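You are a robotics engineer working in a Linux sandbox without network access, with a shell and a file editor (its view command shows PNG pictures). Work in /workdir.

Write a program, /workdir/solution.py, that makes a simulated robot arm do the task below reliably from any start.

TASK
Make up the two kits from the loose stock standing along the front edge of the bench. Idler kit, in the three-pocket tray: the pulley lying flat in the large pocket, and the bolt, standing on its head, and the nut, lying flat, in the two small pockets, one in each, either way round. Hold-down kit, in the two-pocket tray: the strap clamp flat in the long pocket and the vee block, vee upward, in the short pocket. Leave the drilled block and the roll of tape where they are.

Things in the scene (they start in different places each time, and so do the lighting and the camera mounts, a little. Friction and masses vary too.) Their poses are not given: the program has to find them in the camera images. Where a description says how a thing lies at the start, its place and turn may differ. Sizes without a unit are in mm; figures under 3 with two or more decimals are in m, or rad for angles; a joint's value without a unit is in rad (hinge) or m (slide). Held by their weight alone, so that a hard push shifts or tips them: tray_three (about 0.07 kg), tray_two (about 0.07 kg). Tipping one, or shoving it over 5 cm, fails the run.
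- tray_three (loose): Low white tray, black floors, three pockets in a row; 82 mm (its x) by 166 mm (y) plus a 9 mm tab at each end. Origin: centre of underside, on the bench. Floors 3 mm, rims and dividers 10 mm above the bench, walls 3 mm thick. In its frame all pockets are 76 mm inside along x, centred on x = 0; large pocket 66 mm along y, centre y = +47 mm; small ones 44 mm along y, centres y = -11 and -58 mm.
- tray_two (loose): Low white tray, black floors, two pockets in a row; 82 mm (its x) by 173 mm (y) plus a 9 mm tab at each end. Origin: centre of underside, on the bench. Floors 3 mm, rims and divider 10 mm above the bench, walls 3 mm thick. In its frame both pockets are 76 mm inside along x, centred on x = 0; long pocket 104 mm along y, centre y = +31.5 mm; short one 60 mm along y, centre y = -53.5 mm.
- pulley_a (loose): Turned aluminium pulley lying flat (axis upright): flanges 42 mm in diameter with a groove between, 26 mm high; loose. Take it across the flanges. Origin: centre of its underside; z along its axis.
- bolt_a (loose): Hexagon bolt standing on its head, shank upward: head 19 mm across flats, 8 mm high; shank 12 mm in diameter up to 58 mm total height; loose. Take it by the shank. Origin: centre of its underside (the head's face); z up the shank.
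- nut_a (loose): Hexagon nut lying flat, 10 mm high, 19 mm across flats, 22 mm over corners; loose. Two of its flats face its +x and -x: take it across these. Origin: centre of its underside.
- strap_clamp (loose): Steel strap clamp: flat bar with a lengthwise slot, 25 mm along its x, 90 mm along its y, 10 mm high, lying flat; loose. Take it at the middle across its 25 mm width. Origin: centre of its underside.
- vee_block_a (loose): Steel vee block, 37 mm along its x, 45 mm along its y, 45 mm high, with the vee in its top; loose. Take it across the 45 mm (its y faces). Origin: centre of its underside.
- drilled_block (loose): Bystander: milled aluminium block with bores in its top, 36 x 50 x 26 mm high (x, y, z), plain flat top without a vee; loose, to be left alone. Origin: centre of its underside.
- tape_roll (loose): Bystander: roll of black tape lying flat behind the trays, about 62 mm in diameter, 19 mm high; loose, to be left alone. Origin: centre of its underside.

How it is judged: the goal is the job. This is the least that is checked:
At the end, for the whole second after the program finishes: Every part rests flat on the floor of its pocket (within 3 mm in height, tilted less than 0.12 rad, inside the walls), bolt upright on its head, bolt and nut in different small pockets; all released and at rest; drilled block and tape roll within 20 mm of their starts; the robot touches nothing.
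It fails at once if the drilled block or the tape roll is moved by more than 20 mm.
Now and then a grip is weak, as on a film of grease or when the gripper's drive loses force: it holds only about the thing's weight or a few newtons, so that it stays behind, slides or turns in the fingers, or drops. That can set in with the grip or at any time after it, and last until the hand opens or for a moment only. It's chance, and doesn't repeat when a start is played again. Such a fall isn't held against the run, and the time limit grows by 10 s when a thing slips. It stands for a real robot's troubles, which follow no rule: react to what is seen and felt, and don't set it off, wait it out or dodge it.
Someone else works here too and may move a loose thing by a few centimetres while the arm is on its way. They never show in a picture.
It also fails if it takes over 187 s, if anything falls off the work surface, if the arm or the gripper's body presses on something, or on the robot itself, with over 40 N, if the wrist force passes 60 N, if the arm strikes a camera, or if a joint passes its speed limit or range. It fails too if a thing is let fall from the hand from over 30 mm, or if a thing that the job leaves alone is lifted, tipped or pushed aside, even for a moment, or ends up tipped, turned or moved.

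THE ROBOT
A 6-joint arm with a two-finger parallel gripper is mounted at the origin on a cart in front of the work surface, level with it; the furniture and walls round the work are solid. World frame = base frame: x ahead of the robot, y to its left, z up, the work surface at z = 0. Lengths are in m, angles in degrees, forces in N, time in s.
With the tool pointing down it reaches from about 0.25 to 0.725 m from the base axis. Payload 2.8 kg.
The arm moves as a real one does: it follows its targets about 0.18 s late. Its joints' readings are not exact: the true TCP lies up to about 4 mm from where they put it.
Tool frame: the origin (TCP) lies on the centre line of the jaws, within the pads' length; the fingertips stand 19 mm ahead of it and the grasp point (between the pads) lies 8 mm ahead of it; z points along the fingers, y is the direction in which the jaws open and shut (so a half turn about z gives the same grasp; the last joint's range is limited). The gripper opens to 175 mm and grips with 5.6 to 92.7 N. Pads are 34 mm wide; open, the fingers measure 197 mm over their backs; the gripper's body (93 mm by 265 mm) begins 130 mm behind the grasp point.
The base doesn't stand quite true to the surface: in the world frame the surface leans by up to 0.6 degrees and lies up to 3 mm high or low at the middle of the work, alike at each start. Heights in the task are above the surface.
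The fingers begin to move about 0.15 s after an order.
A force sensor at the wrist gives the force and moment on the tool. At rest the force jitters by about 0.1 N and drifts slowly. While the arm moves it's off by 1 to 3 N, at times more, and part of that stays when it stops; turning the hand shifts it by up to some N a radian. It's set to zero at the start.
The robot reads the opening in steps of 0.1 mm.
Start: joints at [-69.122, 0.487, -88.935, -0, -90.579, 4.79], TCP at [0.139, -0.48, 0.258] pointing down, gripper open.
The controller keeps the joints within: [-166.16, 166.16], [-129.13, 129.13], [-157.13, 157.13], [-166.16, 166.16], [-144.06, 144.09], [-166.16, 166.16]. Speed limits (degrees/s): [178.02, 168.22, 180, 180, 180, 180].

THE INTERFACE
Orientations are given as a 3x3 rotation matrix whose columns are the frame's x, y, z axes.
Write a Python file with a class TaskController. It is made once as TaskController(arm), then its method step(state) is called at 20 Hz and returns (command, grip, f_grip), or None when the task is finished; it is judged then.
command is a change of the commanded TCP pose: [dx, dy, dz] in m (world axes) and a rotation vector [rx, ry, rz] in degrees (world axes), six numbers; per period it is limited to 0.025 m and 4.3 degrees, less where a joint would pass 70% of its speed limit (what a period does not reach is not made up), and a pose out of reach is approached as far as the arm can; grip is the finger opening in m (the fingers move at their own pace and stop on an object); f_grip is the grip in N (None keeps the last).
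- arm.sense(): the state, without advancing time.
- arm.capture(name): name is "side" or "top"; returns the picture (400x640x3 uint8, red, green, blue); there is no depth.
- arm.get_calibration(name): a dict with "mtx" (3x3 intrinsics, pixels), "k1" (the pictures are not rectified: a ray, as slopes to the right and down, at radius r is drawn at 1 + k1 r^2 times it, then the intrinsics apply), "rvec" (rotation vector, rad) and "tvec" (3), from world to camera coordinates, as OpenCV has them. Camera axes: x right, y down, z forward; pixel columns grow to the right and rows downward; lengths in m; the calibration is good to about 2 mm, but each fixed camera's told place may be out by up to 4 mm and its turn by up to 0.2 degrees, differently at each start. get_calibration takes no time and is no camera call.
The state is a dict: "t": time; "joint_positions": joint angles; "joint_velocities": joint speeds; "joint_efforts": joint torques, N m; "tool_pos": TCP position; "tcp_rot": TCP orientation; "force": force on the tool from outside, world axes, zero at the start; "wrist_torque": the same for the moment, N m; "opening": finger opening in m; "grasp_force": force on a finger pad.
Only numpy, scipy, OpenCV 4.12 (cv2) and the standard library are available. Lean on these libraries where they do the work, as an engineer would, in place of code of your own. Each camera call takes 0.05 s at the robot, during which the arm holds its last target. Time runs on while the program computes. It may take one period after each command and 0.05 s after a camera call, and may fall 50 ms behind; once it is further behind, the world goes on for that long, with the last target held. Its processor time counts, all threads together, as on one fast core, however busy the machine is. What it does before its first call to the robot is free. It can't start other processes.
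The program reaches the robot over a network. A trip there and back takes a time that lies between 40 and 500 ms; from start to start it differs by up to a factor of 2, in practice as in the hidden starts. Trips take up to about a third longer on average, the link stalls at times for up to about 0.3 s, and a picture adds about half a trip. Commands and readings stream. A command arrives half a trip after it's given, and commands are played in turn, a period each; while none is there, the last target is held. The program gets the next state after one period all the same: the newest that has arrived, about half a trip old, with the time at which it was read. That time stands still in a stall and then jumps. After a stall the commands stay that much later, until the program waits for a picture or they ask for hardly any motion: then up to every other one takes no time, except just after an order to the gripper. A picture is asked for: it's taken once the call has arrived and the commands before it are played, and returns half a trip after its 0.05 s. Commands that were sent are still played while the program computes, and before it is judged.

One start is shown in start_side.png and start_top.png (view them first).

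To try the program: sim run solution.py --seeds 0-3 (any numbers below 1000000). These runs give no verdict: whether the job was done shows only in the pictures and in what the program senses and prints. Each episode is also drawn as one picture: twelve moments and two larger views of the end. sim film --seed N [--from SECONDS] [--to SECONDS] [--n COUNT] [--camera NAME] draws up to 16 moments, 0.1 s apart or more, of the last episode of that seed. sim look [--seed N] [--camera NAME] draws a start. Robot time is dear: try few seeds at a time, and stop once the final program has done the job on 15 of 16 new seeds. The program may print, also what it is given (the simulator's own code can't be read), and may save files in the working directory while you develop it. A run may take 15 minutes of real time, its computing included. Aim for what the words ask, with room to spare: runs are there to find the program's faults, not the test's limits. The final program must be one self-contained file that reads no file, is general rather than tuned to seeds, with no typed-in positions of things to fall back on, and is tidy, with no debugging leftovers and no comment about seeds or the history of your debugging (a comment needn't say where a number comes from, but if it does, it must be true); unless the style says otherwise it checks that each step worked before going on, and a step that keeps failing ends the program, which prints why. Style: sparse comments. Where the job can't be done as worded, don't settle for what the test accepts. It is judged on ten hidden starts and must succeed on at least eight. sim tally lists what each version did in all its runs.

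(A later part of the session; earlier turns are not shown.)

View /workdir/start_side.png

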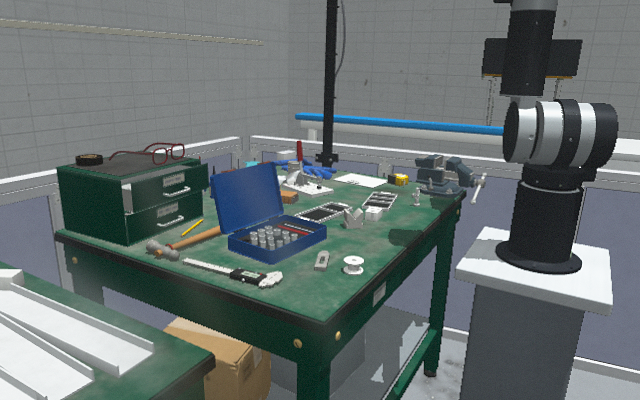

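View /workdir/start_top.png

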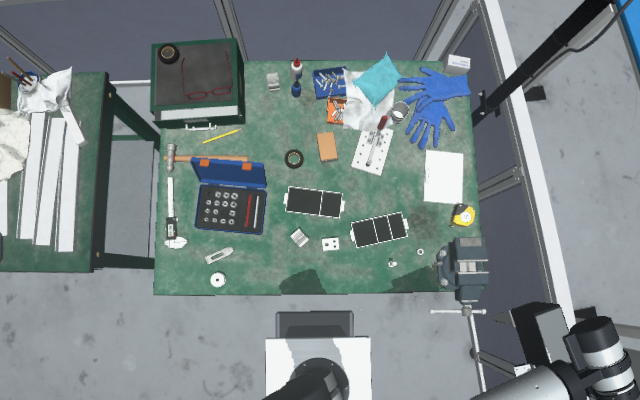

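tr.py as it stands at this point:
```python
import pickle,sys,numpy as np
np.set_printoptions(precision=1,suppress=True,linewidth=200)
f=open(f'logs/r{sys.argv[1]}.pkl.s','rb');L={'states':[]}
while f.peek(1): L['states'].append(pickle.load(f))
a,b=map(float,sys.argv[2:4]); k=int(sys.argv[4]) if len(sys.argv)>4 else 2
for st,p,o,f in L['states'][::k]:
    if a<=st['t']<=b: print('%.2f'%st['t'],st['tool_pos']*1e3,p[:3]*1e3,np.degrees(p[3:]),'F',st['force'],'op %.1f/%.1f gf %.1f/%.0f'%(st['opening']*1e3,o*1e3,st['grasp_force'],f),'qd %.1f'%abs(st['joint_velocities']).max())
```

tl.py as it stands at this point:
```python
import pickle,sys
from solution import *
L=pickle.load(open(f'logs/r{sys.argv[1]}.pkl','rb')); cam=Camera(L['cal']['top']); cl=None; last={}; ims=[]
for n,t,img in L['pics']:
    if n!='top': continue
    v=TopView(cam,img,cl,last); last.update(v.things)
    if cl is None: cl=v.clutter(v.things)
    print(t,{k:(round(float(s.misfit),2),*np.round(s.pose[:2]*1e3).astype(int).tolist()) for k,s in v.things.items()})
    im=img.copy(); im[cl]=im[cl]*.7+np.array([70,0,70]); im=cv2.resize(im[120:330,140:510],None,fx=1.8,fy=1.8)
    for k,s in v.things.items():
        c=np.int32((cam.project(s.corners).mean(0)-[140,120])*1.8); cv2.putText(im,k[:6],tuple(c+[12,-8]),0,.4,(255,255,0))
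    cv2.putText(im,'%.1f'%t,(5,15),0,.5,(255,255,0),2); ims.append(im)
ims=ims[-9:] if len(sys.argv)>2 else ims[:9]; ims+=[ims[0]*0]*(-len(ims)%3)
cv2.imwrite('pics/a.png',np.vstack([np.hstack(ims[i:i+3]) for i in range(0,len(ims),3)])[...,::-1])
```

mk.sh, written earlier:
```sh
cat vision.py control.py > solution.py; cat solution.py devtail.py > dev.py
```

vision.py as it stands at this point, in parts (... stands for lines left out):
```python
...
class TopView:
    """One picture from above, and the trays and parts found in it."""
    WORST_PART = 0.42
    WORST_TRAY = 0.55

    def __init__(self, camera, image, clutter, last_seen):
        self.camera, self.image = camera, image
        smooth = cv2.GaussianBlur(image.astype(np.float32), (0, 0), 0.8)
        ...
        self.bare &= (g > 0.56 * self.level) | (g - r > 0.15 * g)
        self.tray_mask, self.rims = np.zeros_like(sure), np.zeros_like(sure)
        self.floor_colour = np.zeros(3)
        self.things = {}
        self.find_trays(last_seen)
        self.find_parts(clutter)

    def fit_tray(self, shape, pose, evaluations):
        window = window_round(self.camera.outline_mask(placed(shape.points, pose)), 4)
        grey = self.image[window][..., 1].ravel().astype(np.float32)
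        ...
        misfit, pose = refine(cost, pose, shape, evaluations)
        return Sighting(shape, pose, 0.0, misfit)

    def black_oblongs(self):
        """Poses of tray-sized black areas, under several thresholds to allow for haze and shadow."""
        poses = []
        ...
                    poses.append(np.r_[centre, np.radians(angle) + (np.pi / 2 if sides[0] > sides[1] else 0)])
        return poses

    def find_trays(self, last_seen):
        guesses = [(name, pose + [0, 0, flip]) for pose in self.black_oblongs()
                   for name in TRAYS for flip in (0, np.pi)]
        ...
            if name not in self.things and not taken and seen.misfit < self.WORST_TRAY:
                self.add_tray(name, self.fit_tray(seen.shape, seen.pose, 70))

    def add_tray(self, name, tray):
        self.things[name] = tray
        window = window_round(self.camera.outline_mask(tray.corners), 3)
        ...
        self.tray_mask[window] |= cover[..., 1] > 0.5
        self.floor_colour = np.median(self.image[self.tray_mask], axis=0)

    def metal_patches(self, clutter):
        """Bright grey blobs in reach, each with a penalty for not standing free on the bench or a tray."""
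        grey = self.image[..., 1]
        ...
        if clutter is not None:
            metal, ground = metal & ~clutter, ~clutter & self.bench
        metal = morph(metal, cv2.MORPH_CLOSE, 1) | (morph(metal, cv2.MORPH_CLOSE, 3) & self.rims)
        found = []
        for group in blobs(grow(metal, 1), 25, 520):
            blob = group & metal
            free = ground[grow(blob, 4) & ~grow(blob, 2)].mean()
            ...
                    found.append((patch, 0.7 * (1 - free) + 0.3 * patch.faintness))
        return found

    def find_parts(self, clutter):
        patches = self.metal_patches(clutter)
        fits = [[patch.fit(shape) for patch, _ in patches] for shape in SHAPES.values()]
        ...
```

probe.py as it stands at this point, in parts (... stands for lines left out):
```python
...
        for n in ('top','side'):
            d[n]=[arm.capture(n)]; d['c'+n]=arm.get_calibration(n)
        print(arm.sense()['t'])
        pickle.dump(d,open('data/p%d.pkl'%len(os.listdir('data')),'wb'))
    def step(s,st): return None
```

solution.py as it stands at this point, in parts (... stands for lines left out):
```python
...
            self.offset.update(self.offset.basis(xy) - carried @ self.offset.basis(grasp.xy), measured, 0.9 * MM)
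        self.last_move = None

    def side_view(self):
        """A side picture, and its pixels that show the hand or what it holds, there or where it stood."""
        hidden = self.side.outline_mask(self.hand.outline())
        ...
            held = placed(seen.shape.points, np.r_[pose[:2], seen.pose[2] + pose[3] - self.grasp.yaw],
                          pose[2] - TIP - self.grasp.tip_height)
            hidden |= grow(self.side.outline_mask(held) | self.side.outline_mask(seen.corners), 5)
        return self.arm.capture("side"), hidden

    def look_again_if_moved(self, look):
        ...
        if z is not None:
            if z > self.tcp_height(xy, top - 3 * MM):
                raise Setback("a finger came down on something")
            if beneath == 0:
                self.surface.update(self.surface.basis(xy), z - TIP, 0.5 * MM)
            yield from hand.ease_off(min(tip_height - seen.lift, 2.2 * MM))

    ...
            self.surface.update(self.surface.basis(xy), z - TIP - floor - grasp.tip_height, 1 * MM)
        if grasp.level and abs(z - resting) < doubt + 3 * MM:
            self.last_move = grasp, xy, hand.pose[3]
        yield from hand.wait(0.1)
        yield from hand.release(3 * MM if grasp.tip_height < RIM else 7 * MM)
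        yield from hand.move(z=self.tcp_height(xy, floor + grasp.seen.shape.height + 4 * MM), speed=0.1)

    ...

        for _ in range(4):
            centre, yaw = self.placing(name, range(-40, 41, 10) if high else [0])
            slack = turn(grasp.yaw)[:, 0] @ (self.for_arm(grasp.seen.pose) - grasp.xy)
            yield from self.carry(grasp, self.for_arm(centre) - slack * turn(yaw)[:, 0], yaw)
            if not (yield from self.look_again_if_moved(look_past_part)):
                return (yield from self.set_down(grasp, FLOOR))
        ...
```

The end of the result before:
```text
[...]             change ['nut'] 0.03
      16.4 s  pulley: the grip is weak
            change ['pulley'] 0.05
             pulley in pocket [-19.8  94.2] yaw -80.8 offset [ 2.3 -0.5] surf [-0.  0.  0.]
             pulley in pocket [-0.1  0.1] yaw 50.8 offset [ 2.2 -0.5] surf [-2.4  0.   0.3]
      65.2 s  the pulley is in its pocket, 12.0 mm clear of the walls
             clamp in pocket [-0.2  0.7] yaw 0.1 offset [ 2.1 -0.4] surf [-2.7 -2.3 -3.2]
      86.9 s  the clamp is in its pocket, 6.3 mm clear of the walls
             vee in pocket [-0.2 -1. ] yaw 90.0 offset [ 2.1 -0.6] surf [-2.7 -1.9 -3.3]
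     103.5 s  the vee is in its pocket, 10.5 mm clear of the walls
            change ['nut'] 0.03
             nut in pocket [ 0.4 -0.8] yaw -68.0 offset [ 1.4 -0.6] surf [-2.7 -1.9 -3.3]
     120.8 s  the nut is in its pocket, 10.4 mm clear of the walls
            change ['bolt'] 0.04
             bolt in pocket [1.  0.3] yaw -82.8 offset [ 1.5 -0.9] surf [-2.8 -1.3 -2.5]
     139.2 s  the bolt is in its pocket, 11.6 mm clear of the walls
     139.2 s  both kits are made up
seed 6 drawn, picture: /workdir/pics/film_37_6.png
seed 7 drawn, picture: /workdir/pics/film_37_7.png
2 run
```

```bash
cd /workdir; grep -B8 'cannot find' o1 o2 | cut -c1-160; cat > last.py <<'E'
import pickle,sys,cv2,numpy as np
ims=[]
for r in sys.argv[1:]:
    L=pickle.load(open(f'logs/r{r}.pkl','rb')); T=[im for n,t,im in L['pics'] if n=='top']; S=[im for n,t,im in L['pics'] if n=='side']
    ims.append(np.hstack([cv2.resize(T[-3][160:300,220:470],None,fx=4,fy=4,interpolation=2),cv2.resize(S[-3][150:290,250:470],None,fx=4,fy=4,interpolation=2)]))
cv2.imwrite('pics/a.png',np.vstack(ims)[...,::-1])
E
python3 last.py 2137 2132
```

View /workdir/pics/a.png

```text
o1-      38.6 s  picked pulley w=42.0 F=9.1 tip=2.1 yaw=44
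o1-      54.5 s  look moved={'tray_three': [-2.1, 0.2], 'pulley': [152.8, -529.2], 'vee': [0.6, 2.2]} missing= worst=0.30
o1-             pulley in pocket [-0.5 -4.5] yaw 84.8 offset [-2.9 -6.3] surf [-4.   0.1  2.3]
o1-      54.5 s  the pulley is in its pocket, 7.6 mm clear of the walls
o1-      62.2 s  picked clamp w=25.0 F=10.5 tip=2.5 yaw=6
o1-      72.9 s  look moved={'tray_two': [-2.0, -0.1], 'clamp': [63.2, -97.8]} missing={'vee'} worst=0.30
o1-      76.0 s  look moved={} missing={'vee'} worst=0.30
o1-      79.9 s  look moved={} missing={'vee'} worst=0.30
o1:      79.9 s  stopped: cannot find vee
--
o2-      50.7 s  picked clamp w=25.0 F=11.0 tip=2.5 yaw=31
o2-      61.5 s  look moved={'clamp': [62.5, -160.4]} missing= worst=0.08
o2-             clamp in pocket [-0.  -1.4] yaw 0.1 offset [ 1.8 -3.7] surf [-3.1 -1.9 -1. ]
o2-      61.5 s  the clamp is in its pocket, 5.6 mm clear of the walls
o2-      67.3 s  picked vee w=45.0 F=12.0 tip=16.3 yaw=-8
o2-      80.0 s  look moved={} missing={'vee', 'clamp'} worst=0.08
o2-      83.0 s  look moved={'tray_two': [-319.6, -317.0]} missing={'vee', 'clamp'} worst=0.08
o2-      86.8 s  look moved={'tray_two': [150.2, 122.6]} missing={'vee', 'clamp'} worst=0.08
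o2:      86.8 s  stopped: cannot find clamp, vee
```

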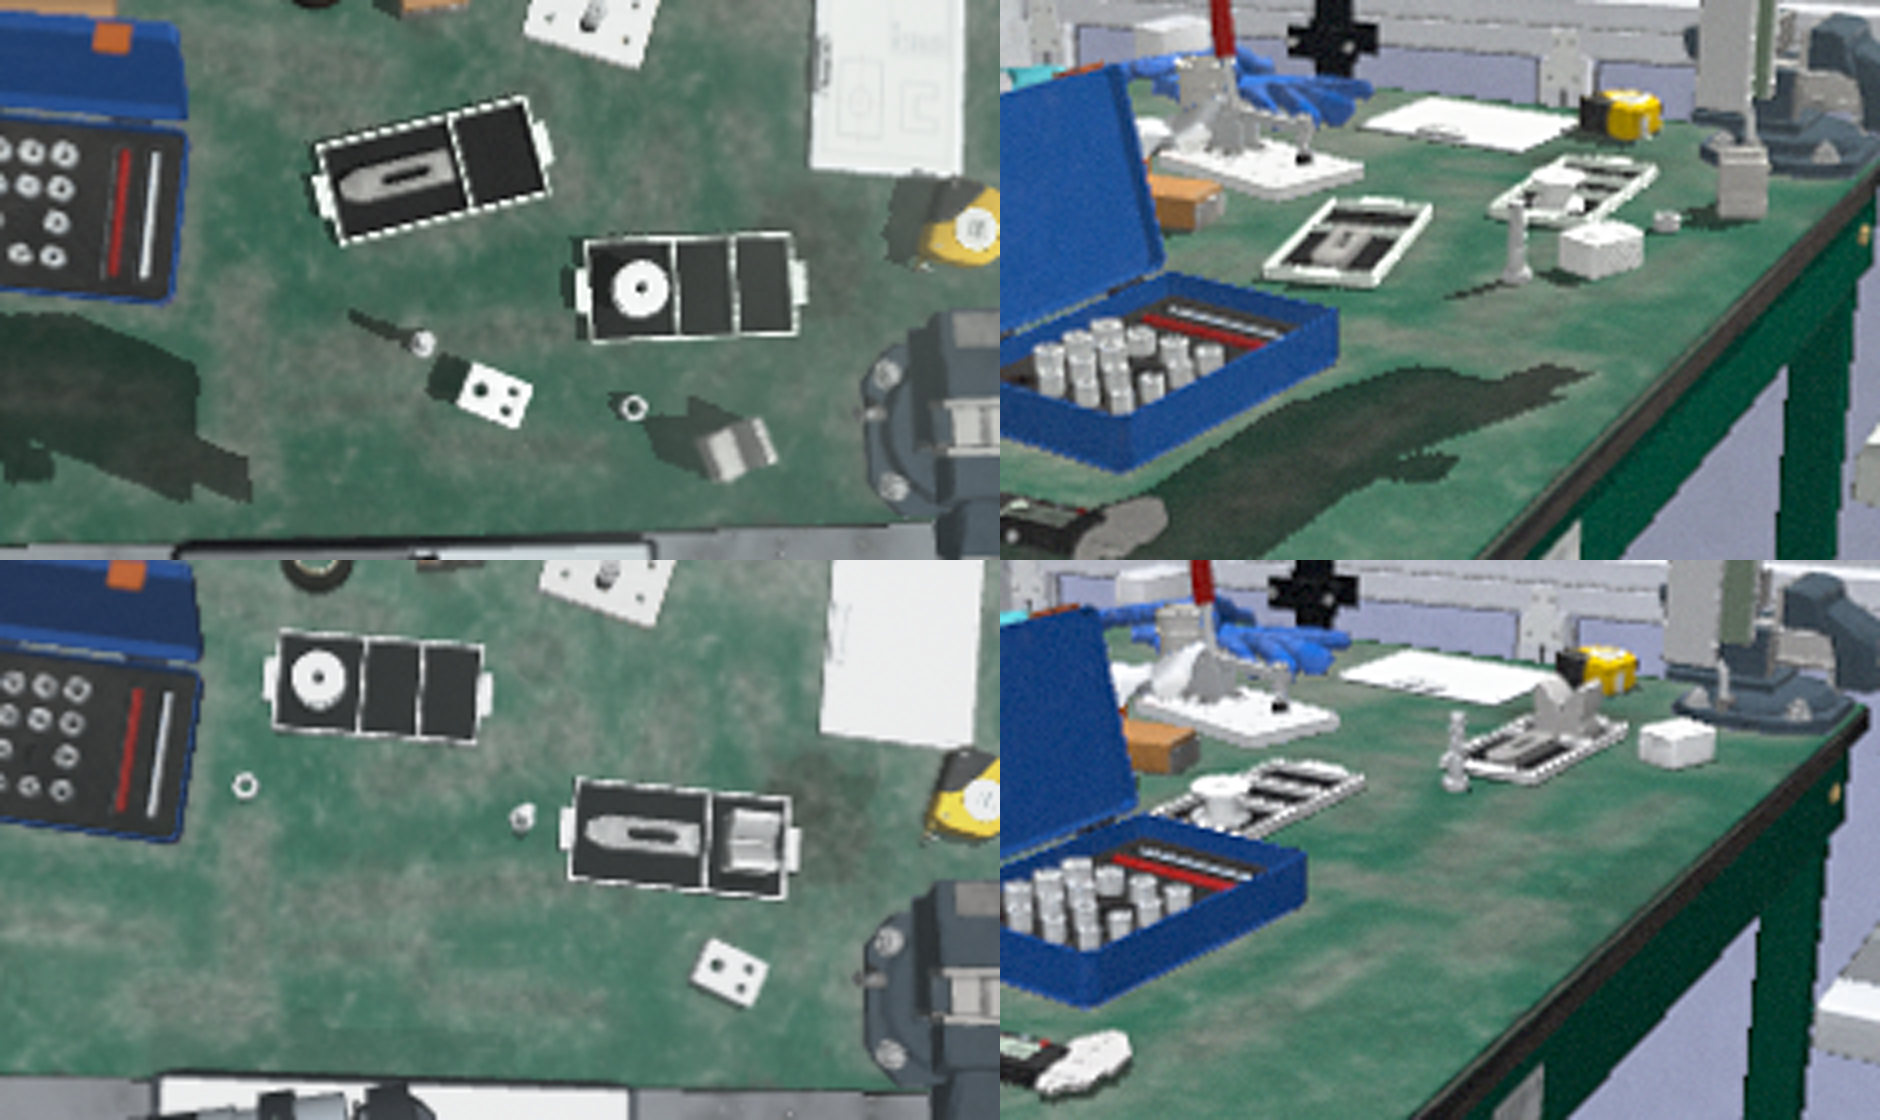

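```bash
cd /workdir; sed -i "s/'data\/p%d.pkl'%len(os.listdir('data'))/'data2\/q%d.pkl'%int(abs(d['ctop']['tvec'][0])*1e9%1e7)/; s/        print.*//" probe.py; mkdir -p data2; sim run probe.py --seeds 100-159 | tail -1; ls data2 | wc -l; python3 tr.py 2137 47 52.5 4 | cut -c1-150;  python3 tr.py 2137 68 71 4 | cut -c1-150
python3 - <<'E'
def between(s,a,b,new):
    i=s.index(a); j=s.index(b,i) if b else len(s); return s[:i]+new+s[j:]
def rep(s,a,b):
    assert a in s,a
    return s.replace(a,b)
s=open('vision.py').read()
s=rep(s,'''    WORST_TRAY = 0.55
''','''    WORST_TRAY = 0.5
''')
s=rep(s,"image, clutter, last_seen):","image, clutter, expected):")
s=rep(s,'''        self.things = {}
        self.find_trays(last_seen)
        self.find_parts(clutter)
''','''        self.things = {}
        self.find_trays(expected)
        self.find_parts(clutter, self.confirm_parts(expected))
''')
s=between(s,"    def fit_tray","    def black_oblongs",'''    def fit_tray(self, shape, pose, covered, evaluations):
        window = window_round(self.camera.outline_mask(placed(shape.points, pose)), 4)
        used = ~covered[window]
        grey = self.image[window][..., 1][used] / self.level

        def cost(pose):
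            cover = self.camera.render(shape, pose, 0, window)[used]
            return np.hypot(grey - 1 - 0.8 * cover[:, 0] + 0.65 * cover[:, 1], 0.25).mean()

        misfit, pose = refine(cost, pose, shape, evaluations)
        return Sighting(shape, pose, 0.0, misfit)

''')
s=between(s,"    def find_trays","    def add_tray",'''    def find_trays(self, expected):
        covered = np.zeros_like(self.bench)
        for name in SHAPES.keys() & expected.keys():
            covered |= self.camera.outline_mask(expected[name].corners)
        guesses = [(name, pose + [0, 0, flip])
                   for pose in self.black_oblongs() for name in TRAYS for flip in (0, np.pi)
                   if name not in expected or np.linalg.norm(pose[:2] - expected[name].pose[:2]) < 0.09]
        guesses += [(name, expected[name].pose) for name in TRAYS if name in expected]
        fits = [(name, self.fit_tray(TRAYS[name], pose, covered, 12)) for name, pose in guesses]
        for name, seen in sorted(fits, key=lambda fit: fit[1].misfit):
            taken = any(np.linalg.norm(seen.pose[:2] - other.pose[:2]) < 0.06 for other in self.things.values())
            if name not in self.things and not taken and seen.misfit < self.WORST_TRAY:
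                self.add_tray(name, self.fit_tray(seen.shape, seen.pose, covered, 70))

''')
s=between(s,"    def metal_patches","        found = []",'''    def confirm_parts(self, expected):
        """Accepts the parts that stand where they are expected, and returns the pixels they cover."""
        covered = np.zeros_like(self.bench)
        for name in SHAPES.keys() & expected.keys():
            outline = self.camera.outline_mask(expected[name].corners)
            if (outline & ~self.rims).sum() < 15:
                continue
            patch = Patch(self, outline & ~self.rims)
            seen = patch.polish(expected[name])
            shift = np.linalg.norm(seen.corners - expected[name].corners, axis=1).mean()
            if seen.misfit + patch.faintness < 0.33 and shift < 4.5 * MM and patch.tint[1] < 0.12:
                self.things[name] = seen
                covered |= grow(self.camera.outline_mask(seen.corners), 1)
        return covered

    def metal_patches(self, clutter, covered):
        """Bright grey blobs in reach, each with a penalty for not standing free on the bench or a tray."""
        grey = self.image[..., 1]
        trays = self.tray_mask | self.rims
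        around = cv2.medianBlur(np.where(trays | ~self.bench, np.uint8(self.level), grey), 31).astype(np.float32)
        around[self.tray_mask] = 0.55 * self.level
        neutral = (greenness(self.image) < 0.06) & (np.ptp(self.image, axis=2) < 0.2 * grey)
        neutral &= self.bench & ~self.rims & ~covered
        ground = self.bare | trays | covered
        if clutter is not None:
            neutral, ground = neutral & ~clutter, ~clutter & self.bench
        metal = neutral & (grey > 1.15 * around)
        shaded_face = neutral & (grey > np.where(self.tray_mask, 1.0, 0.6) * around)
        metal = morph(metal, cv2.MORPH_CLOSE, 1) | (morph(metal, cv2.MORPH_CLOSE, 4) & (shaded_face | self.rims))
''')
s=between(s,"    def find_parts","    def lid(",'''    def find_parts(self, clutter, covered):
        """Shares out the remaining blobs among the remaining parts."""
        names = [name for name in SHAPES if name not in self.things]
        if not names:
            return
        patches = self.metal_patches(clutter, covered)

        def best_fit(name, patch):
            fits = [patch.fit(SHAPES[name]), patch.fit(FALLEN_BOLT) if name == "bolt" else None]
            return min(filter(None, fits), key=lambda seen: seen.misfit, default=None)

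        fits = [[best_fit(name, patch) for patch, _ in patches] for name in names]
        costs = np.array([[min(fit.misfit + penalty, 0.6) if fit else 0.6
                           for fit, (_, penalty) in zip(row, patches)] for row in fits])
        for i, j in zip(*linear_sum_assignment(costs)):
            if fits[i][j]:
                seen = patches[j][0].polish(fits[i][j])
                if seen.misfit + patches[j][1] < self.WORST_PART:
                    self.things[names[i]] = seen

''')
s=rep(s,"found = []\n        for group in blobs(grow(metal, 1), 25, 520)","found = []\n        for group in blobs(grow(metal, 1), 25, 560)")
open('vision.py','w').write(s)
s=open('control.py').read()
s=rep(s,"        yield from hand.wait(0.1)\n        yield from hand.release(3","        self.things[grasp.name] = self.held_part(floor)\n        yield from hand.wait(0.1)\n        yield from hand.release(3")
s=between(s,"    def side_view","        return self.arm.capture(\"side\"), hidden",'''    def held_part(self, lift):
        """Where the top camera would see the held part, were its underside at a given height."""
        grasp, pose = self.grasp, self.hand.pose
        xy = pose[:2] + self.offset.at(pose) + grasp.slack * turn(pose[3])[:, 0]
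        return replace(grasp.seen, pose=np.r_[xy, grasp.seen.pose[2] + pose[3] - grasp.yaw], lift=lift)

    def side_view(self):
        """A side picture, and its pixels that show the hand or what it holds, there or where it stood."""
        hidden = self.side.outline_mask(self.hand.outline())
        if self.hand.held_width is not None:
            for seen in (self.grasp.seen, self.held_part(self.hand.pose[2] - TIP - self.grasp.tip_height)):
                hidden |= grow(self.side.outline_mask(seen.corners), 5)
''')
s=s.replace(" + grasp.slack * turn(pose[3])[:, 0]","")
s=rep(s,"            slack = turn(grasp.yaw)[:, 0] @ (self.for_arm(grasp.seen.pose) - grasp.xy)\n","").replace(" - slack * turn(yaw)[:, 0]","")
s=rep(s,"            if beneath == 0:\n","            if not seen.lift and not self.on_rim(seen) and z < self.tcp_height(xy, 5 * MM):\n")
open('control.py','w').write(s)
E
sh mk.sh
cat > tv5.py <<'E'
import pickle,glob,time,sys
from solution import *
from multiprocessing import Pool
def f(fn):
    d=pickle.load(open(fn,'rb')); cam=Camera(d['ctop']); im=d['top'][0]
    v=TopView(cam,im,None,{}); c=v.clutter(v.things); w=TopView(cam,im,c,v.things); u=TopView.__new__(TopView); u.__dict__.update(w.__dict__); u.things={}; u.confirm_parts(v.things)
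    o=im.copy(); o[c]=o[c]*.6+np.array([100,0,100]); o=cv2.resize(o[140:305,160:490],None,fx=1.5,fy=1.5)
    for k,s in v.things.items():
        p=(cam.project(s.corners)-[160,140])*1.5
        if k in SHAPES: cv2.putText(o,k[:2]+('F' if s.shape is FALLEN_BOLT else ''),tuple(np.int32(p.mean(0))+[10,-6]),0,.5,(255,255,0),1)
        else: cv2.putText(o,k[5:],tuple(np.int32(p[8:12].mean(0))+[-15,4]),0,.4,(0,255,255),1)
    cv2.putText(o,fn[-11:-4],(2,12),0,.45,(255,255,255),1)
    return fn,{k:round(float(s.misfit),2) for k,s in v.things.items()},set(SHAPES)-set(u.things),max(np.linalg.norm(w.things[k].pose[:2]-s.pose[:2]) if k in w.things else 9 for k,s in v.things.items()),o
with Pool(4) as p: R=p.map(f,sorted(glob.glob('data2/*'))+sorted(glob.glob('data/*')))
for fn,m,un,sh,o in R:
    if len(m)<8 or un or sh>.001 or max(v for k,v in m.items() if k in SHAPES)>.17 or max(m.values())>.33: print(fn,m,un,round(sh*1e3,1))
for j,n in enumerate('abc'): cv2.imwrite(f'pics/{n}.png',np.vstack([np.hstack([r[4] for r in R[j*20+i:j*20+i+4]]) for i in range(0,20,4)])[...,::-1])
E
OMP_NUM_THREADS=1 python3 tv5.py; for r in 2137 2132; do python3 tl.py $r | cut -c1-330; done
```

```text
60 run
60
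47.16 [ 472.9 -196.2   28.3] [ 472.9 -196.1   26.6] [90.7  0. ] F [ 0.8 -9.3 -0.2] op 41.3/0.0 gf 9.0/10 qd 0.2
47.36 [ 472.9 -196.2   27.8] [ 472.9 -196.1   26.1] [90.7  0. ] F [ 0.9 -9.4 -0.5] op 41.3/0.0 gf 9.0/10 qd 0.2
47.55 [ 472.9 -196.2   27.3] [ 472.9 -196.1   25.5] [90.7  0. ] F [ 0.8 -9.2 -0.3] op 41.3/0.0 gf 9.0/10 qd 0.3
47.76 [ 472.9 -196.2   26.7] [ 472.9 -196.1   24.9] [90.7  0. ] F [ 1.1 -9.2 -0.2] op 41.3/0.0 gf 9.0/10 qd 0.4
47.96 [ 472.9 -196.2   26.1] [ 472.9 -196.1   24.4] [90.7  0. ] F [ 0.7 -9.4 -0.2] op 41.3/0.0 gf 9.0/10 qd 0.4
48.15 [ 472.9 -196.2   25.6] [ 472.9 -196.1   23.8] [90.7  0. ] F [ 0.9 -9.4 -0.6] op 41.3/0.0 gf 9.0/10 qd 0.4
48.35 [ 472.9 -196.2   25. ] [ 472.9 -196.1   23.3] [90.7  0. ] F [ 1.  -9.4 -0.4] op 41.3/0.0 gf 9.0/10 qd 0.4
48.56 [ 472.9 -196.2   24.4] [ 472.9 -196.1   22.7] [90.7  0. ] F [ 0.9 -9.3 -0.3] op 41.3/0.0 gf 9.0/10 qd 0.2
48.76 [ 472.9 -196.2   23.9] [ 472.9 -196.1   22.1] [90.7  0. ] F [ 0.6 -9.3 -0.5] op 41.3/0.0 gf 9.0/10 qd 0.3
48.95 [ 472.9 -196.2   23.4] [ 472.9 -196.1   21.6] [90.7  0. ] F [ 0.5 -9.4 -0.7] op 41.3/0.0 gf 9.0/10 qd 0.5
49.16 [ 472.9 -196.2   22.7] [ 472.9 -196.1   21. ] [90.7  0. ] F [ 0.7 -9.3 -0.7] op 41.3/0.0 gf 9.0/10 qd 0.4
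49.35 [ 472.9 -196.2   22.2] [ 472.9 -196.1   20.5] [90.7  0. ] F [ 0.9 -9.1 -0.2] op 41.3/0.0 gf 9.0/10 qd 0.2
49.56 [ 472.9 -196.2   21.6] [ 472.9 -196.1   19.9] [90.7  0. ] F [ 1.1 -9.4 -0.4] op 41.3/0.0 gf 9.0/10 qd 0.4
49.76 [ 472.9 -196.2   21.1] [ 472.9 -196.1   19.4] [90.7  0. ] F [ 1.  -9.   0.9] op 41.3/0.0 gf 9.0/10 qd 0.3
49.96 [ 472.9 -196.2   20.6] [ 472.9 -196.1   18.9] [90.7  0. ] F [ 0.5 -9.   0.8] op 41.3/0.0 gf 9.0/10 qd 0.4
50.16 [ 472.9 -196.2   20. ] [ 472.9 -196.1   18.2] [90.7  0. ] F [ 0.7 -8.8  0.9] op 41.3/0.0 gf 9.0/10 qd 0.2
50.35 [ 472.9 -196.2   19.5] [ 472.9 -196.1   17.8] [90.7  0. ] F [ 0.8 -8.8  0.5] op 41.3/0.0 gf 9.0/10 qd 0.3
50.56 [ 472.9 -196.3   19.1] [ 472.9 -196.1   19.1] [90.7  0. ] F [ 0.1 -8.8  5.7] op 41.2/0.0 gf 10.0/10 qd 0.1
50.76 [ 472.9 -196.3   19.1] [ 472.9 -196.1   19.1] [90.7  0. ] F [-0.8 -8.  11.4] op 41.3/47.2 gf 10.6/10 qd 0.1
50.96 [ 472.9 -196.3   19. ] [ 472.9 -196.1   19.1] [90.7  0. ] F [-1.2 -7.6 14.6] op 41.3/47.2 gf 11.3/10 qd 0.1
51.15 [ 473.3 -196.3   19. ] [ 472.9 -196.1   19.1] [90.7  0. ] F [ 4.8 -7.1  9.5] op 42.5/47.2 gf 4.6/10 qd 0.6
51.36 [ 473.4 -196.4   19.1] [ 472.9 -196.1   20.9] [90.7  0. ] F [ 3.8 -9.1 10.8] op 47.1/47.2 gf 5.3/10 qd 0.1
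51.56 [ 473.4 -196.4   19.1] [ 472.9 -196.1   33.3] [90.7  0. ] F [ 3.8 -9.2 10.5] op 47.2/47.2 gf 5.3/10 qd 0.1
51.75 [ 473.4 -196.4   19.1] [ 472.9 -196.1   45.8] [90.7  0. ] F [ 3.7 -9.3 10.8] op 47.2/47.2 gf 5.3/10 qd 0.1
51.95 [ 470.7 -195.5   21.5] [ 472.9 -196.1   47.7] [90.7  0. ] F [ 0.8 -8.9 -1.7] op 47.2/47.2 gf 0.0/10 qd 8.1
52.16 [ 472.7 -196.2   38.5] [ 472.9 -196.1   61.8] [90.7  0. ] F [ 1.  -9.5  0.8] op 47.2/47.2 gf 0.0/10 qd 7.4
52.36 [ 473.2 -196.3   46.7] [ 472.9 -196.1   91.5] [90.7  0. ] F [ 0.8 -9.2  0.3] op 47.2/47.2 gf 0.0/10 qd 2.1
68.12 [566.1  -7.3  21.6] [566.2  -7.1  19.7] [-77.5   0. ] F [-0.1  0.3 -0.6] op 24.9/0.0 gf 10.4/11 qd 0.1
68.33 [566.2  -7.3  21.5] [566.2  -7.1  19.6] [-77.5   0. ] F [ 0.   0.3 -0.7] op 24.9/0.0 gf 10.4/11 qd 0.3
68.53 [566.3  -7.3  20.6] [566.2  -7.1  18.7] [-77.5   0. ] F [0.1 0.2 1.4] op 24.9/0.0 gf 10.4/11 qd 0.3
68.73 [566.3  -7.3  20.1] [566.2  -7.1  18.2] [-77.5   0. ] F [ 0.2 -0.   1.2] op 25.0/0.0 gf 10.4/11 qd 0.1
68.93 [566.3  -7.3  19.6] [566.2  -7.1  17.6] [-77.5   0. ] F [-0.   0.4  1.2] op 25.0/0.0 gf 10.4/11 qd 0.5
69.13 [566.2  -7.3  18.8] [566.2  -7.1  16.8] [-77.5   0. ] F [0.4 0.4 1.2] op 25.0/0.0 gf 10.4/11 qd 0.3
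69.33 [566.2  -7.3  18.3] [566.2  -7.1  18.4] [-77.5   0. ] F [0.2 0.2 1.7] op 25.0/0.0 gf 10.7/11 qd 0.3
69.53 [566.3  -7.3  18.3] [566.2  -7.1  18.4] [-77.5   0. ] F [-1.6  0.8 11.2] op 25.0/29.5 gf 11.2/11 qd 0.1
69.73 [566.3  -7.3  18.2] [566.2  -7.1  18.4] [-77.5   0. ] F [-1.7  1.  13.2] op 25.0/31.0 gf 10.5/11 qd 0.1
69.93 [566.7  -7.2  18.3] [566.2  -7.1  18.4] [-77.5   0. ] F [ 3.9  2.2 10.7] op 26.2/31.0 gf 5.3/11 qd 0.6
70.13 [566.9  -7.3  18.3] [566.2  -7.1  18.9] [-77.5   0. ] F [ 3.6  1.1 12.2] op 30.7/31.0 gf 6.0/11 qd 0.1
70.33 [566.9  -7.3  18.3] [566.2  -7.1  26.6] [-77.5   0. ] F [ 3.9  1.1 12. ] op 31.0/31.0 gf 6.1/11 qd 0.1
70.53 [566.9  -7.3  18.3] [566.2  -7.1  32.1] [-77.5   0. ] F [ 4.   1.2 12.2] op 31.0/31.0 gf 6.1/11 qd 0.1
70.73 [565.6  -7.3  18.7] [566.2  -7.1  36.4] [-77.5   0. ] F [ 0.6  0.3 -0.1] op 31.0/31.0 gf 0.0/11 qd 5.5
70.93 [565.2  -7.4  27.5] [566.2  -7.1  66.2] [-77.5   0. ] F [0.2 0.1 0.4] op 31.0/31.0 gf 0.0/11 qd 3.2
data2/q1028632.pkl {'tray_two': 0.32, 'tray_three': 0.35, 'pulley': 0.01, 'bolt': 0.05, 'nut': 0.12, 'clamp': 0.05, 'vee': 0.06, 'block': 0.02} set() 0.3
data2/q1047682.pkl {'tray_three': 0.31, 'tray_two': 0.32, 'pulley': 0.02, 'bolt': 0.12, 'nut': 0.07, 'clamp': 0.1, 'vee': 0.04, 'block': 0.03} {'nut'} 0.7
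data2/q1266425.pkl {'tray_three': 0.33, 'tray_two': 0.34, 'pulley': 0.05, 'bolt': 0.02, 'nut': 0.04, 'clamp': 0.04, 'vee': 0.1, 'block': 0.05} set() 0.2
data2/q1919676.pkl {'tray_three': 0.3, 'tray_two': 0.31, 'pulley': 0.01, 'bolt': 0.04, 'nut': 0.05, 'clamp': 0.04, 'vee': 0.03, 'block': 0.03} {'nut'} 0.5
data2/q2027833.pkl {'tray_two': 0.3, 'tray_three': 0.3, 'pulley': 0.01, 'bolt': 0.09, 'nut': 0.08, 'clamp': 0.07, 'vee': 0.02, 'block': 0.04} {'nut'} 0.5
data2/q294983.pkl {'tray_two': 0.29, 'tray_three': 0.29, 'pulley': 0.03, 'bolt': 0.04, 'nut': 0.1, 'clamp': 0.06, 'vee': 0.02, 'block': 0.05} {'bolt'} 0.3
data2/q316759.pkl {'tray_two': 0.3, 'tray_three': 0.33, 'pulley': 0.02, 'bolt': 0.11, 'nut': 0.07, 'clamp': 0.08, 'vee': 0.04, 'block': 0.02} set() 1.0
data2/q3501033.pkl {'tray_three': 0.29, 'tray_two': 0.29, 'pulley': 0.02, 'bolt': 0.07, 'nut': 0.05, 'clamp': 0.07, 'vee': 0.03, 'block': 0.03} {'nut'} 0.4
data2/q4110006.pkl {'tray_two': 0.31, 'tray_three': 0.31, 'pulley': 0.02, 'bolt': 0.06, 'nut': 0.13, 'clamp': 0.09, 'vee': 0.04, 'block': 0.05} {'nut'} 0.3
data2/q6648349.pkl {'tray_three': 0.29, 'tray_two': 0.3, 'pulley': 0.02, 'bolt': 0.08, 'nut': 0.06, 'clamp': 0.07, 'vee': 0.03, 'block': 0.04} {'nut'} 0.4
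data2/q695815.pkl {'tray_two': 0.3, 'tray_three': 0.33, 'pulley': 0.01, 'bolt': 0.07, 'nut': 0.11, 'clamp': 0.09, 'vee': 0.04, 'block': 0.03} {'nut'} 0.4
data2/q7090648.pkl {'tray_two': 0.27, 'tray_three': 0.28, 'pulley': 0.02, 'bolt': 0.06, 'nut': 0.06, 'clamp': 0.05, 'vee': 0.04, 'block': 0.02} {'nut'} 0.3
data2/q7186215.pkl {'tray_two': 0.29, 'tray_three': 0.29, 'pulley': 0.02, 'bolt': 0.13, 'nut': 0.07, 'clamp': 0.1, 'vee': 0.03, 'block': 0.02} {'nut'} 0.3
data2/q7822845.pkl {'tray_three': 0.31, 'tray_two': 0.31, 'pulley': 0.02, 'bolt': 0.11, 'nut': 0.08, 'clamp': 0.08, 'vee': 0.03, 'block': 0.03} {'nut'} 0.5
data2/q821888.pkl {'tray_two': 0.29, 'tray_three': 0.3, 'pulley': 0.02, 'bolt': 0.08, 'nut': 0.19, 'clamp': 0.06, 'vee': 0.03, 'block': 0.03} set() 0.3
data2/q8270274.pkl {'tray_three': 0.31, 'tray_two': 0.32, 'pulley': 0.01, 'bolt': 0.08, 'nut': 0.07, 'clamp': 0.06, 'vee': 0.02, 'block': 0.02} {'nut'} 0.4
data/p18.pkl {'tray_three': 0.29, 'tray_two': 0.29, 'pulley': 0.01, 'bolt': 0.18, 'nut': 0.09, 'clamp': 0.08, 'vee': 0.04, 'block': 0.02} set() 0.6
data/p4.pkl {'tray_two': 0.27, 'tray_three': 0.28, 'pulley': 0.03, 'bolt': 0.18, 'nut': 0.11, 'clamp': 0.05, 'vee': 0.07, 'block': 0.03} {'bolt'} 0.5
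0 {'tray_two': (0.31, 571, -43), 'tray_three': (0.34, 473, -246), 'pulley': (0.03, 342, 313), 'bolt': (0.02, 431, -31), 'nut': (0.13, 377, -196), 'clamp': (0.12, 499, 84), 'vee': (0.05, 343, -272), 'block': (0.02, 389, -84)}
6.5167 {'tray_two': (0.31, 571, -43), 'tray_three': (0.34, 473, -246), 'clamp': (0.19, 500, 84), 'block': (0.02, 389, -85), 'vee': (0.03, 343, -272), 'bolt': (0.13, 430, -33), 'nut': (0.2, 377, -196), 'pulley': (0.01, 320, 328)}
30.075 {'tray_two': (0.31, 571, -43), 'tray_three': (0.34, 473, -246), 'clamp': (0.19, 499, 84), 'block': (0.02, 389, -85), 'vee': (0.03, 342, -272), 'pulley': (0.02, 317, 326), 'bolt': (0.13, 430, -33), 'nut': (0.18, 377, -196)}
54.4583 {'tray_two': (0.31, 571, -43), 'tray_three': (0.45, 471, -245), 'clamp': (0.19, 499, 84), 'block': (0.02, 389, -85), 'vee': (0.03, 342, -272), 'bolt': (0.13, 430, -33), 'nut': (0.17, 377, -196), 'pulley': (0.01, 470, -203)}
72.8333 {'tray_three': (0.35, 471, -245), 'tray_two': (0.36, 568, -44), 'block': (0.02, 389, -85), 'vee': (0.03, 342, -272), 'pulley': (0.02, 470, -203), 'bolt': (0.14, 430, -33), 'nut': (0.2, 377, -196), 'clamp': (0.08, 563, -13)}
75.9333 {'tray_two': (0.31, 569, -44), 'tray_three': (0.35, 471, -245), 'clamp': (0.08, 562, -13), 'block': (0.02, 389, -85), 'vee': (0.03, 342, -272), 'pulley': (0.02, 470, -202), 'bolt': (0.14, 430, -32), 'nut': (0.2, 377, -196)}
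79.825 {'tray_two': (0.31, 569, -44), 'tray_three': (0.35, 471, -245), 'clamp': (0.07, 563, -13), 'block': (0.02, 389, -85), 'vee': (0.03, 343, -272), 'pulley': (0.02, 470, -202), 'bolt': (0.13, 430, -33), 'nut': (0.19, 377, -196)}
0 {'tray_three': (0.28, 598, 13), 'tray_two': (0.29, 480, -230), 'pulley': (0.03, 457, 69), 'bolt': (0.06, 493, -104), 'nut': (0.08, 515, 117), 'clamp': (0.09, 420, -39), 'vee': (0.06, 399, 349), 'block': (0.02, 375, -266)}
24.3667 {'tray_three': (0.28, 598, 13), 'tray_two': (0.29, 480, -229), 'clamp': (0.09, 420, -39), 'pulley': (0.03, 458, 66), 'bolt': (0.08, 493, -104), 'nut': (0.13, 515, 117), 'vee': (0.07, 399, 349), 'block': (0.02, 375, -265)}
42.7083 {'tray_two': (0.29, 480, -229), 'tray_three': (0.36, 598, 13), 'clamp': (0.09, 420, -39), 'bolt': (0.08, 493, -104), 'nut': (0.12, 515, 117), 'vee': (0.07, 399, 349), 'block': (0.02, 375, -266), 'pulley': (0.01, 600, 60)}
61.4833 {'tray_three': (0.28, 598, 13), 'tray_two': (0.35, 480, -229), 'pulley': (0.01, 600, 60), 'bolt': (0.08, 494, -104), 'vee': (0.07, 399, 349), 'block': (0.02, 375, -266), 'nut': (0.08, 515, 117), 'clamp': (0.02, 482, -199)}
79.975 {'tray_three': (0.28, 598, 13), 'tray_two': (0.36, 480, -229), 'clamp': (0.03, 482, -200), 'pulley': (0.01, 601, 60), 'bolt': (0.09, 493, -104), 'nut': (0.12, 515, 117), 'block': (0.02, 375, -266), 'vee': (0.02, 476, -282)}
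82.9417 {'tray_three': (0.28, 598, 13), 'tray_two': (0.29, 480, -230), 'clamp': (0.02, 482, -199), 'pulley': (0.01, 600, 60), 'bolt': (0.08, 494, -104), 'nut': (0.12, 515, 117), 'vee': (0.02, 476, -282), 'block': (0.02, 375, -266)}
86.7667 {'tray_three': (0.29, 598, 13), 'tray_two': (0.29, 480, -229), 'clamp': (0.03, 482, -200), 'pulley': (0.01, 601, 60), 'bolt': (0.08, 494, -104), 'nut': (0.12, 515, 116), 'vee': (0.02, 476, -282), 'block': (0.02, 375, -266)}
```

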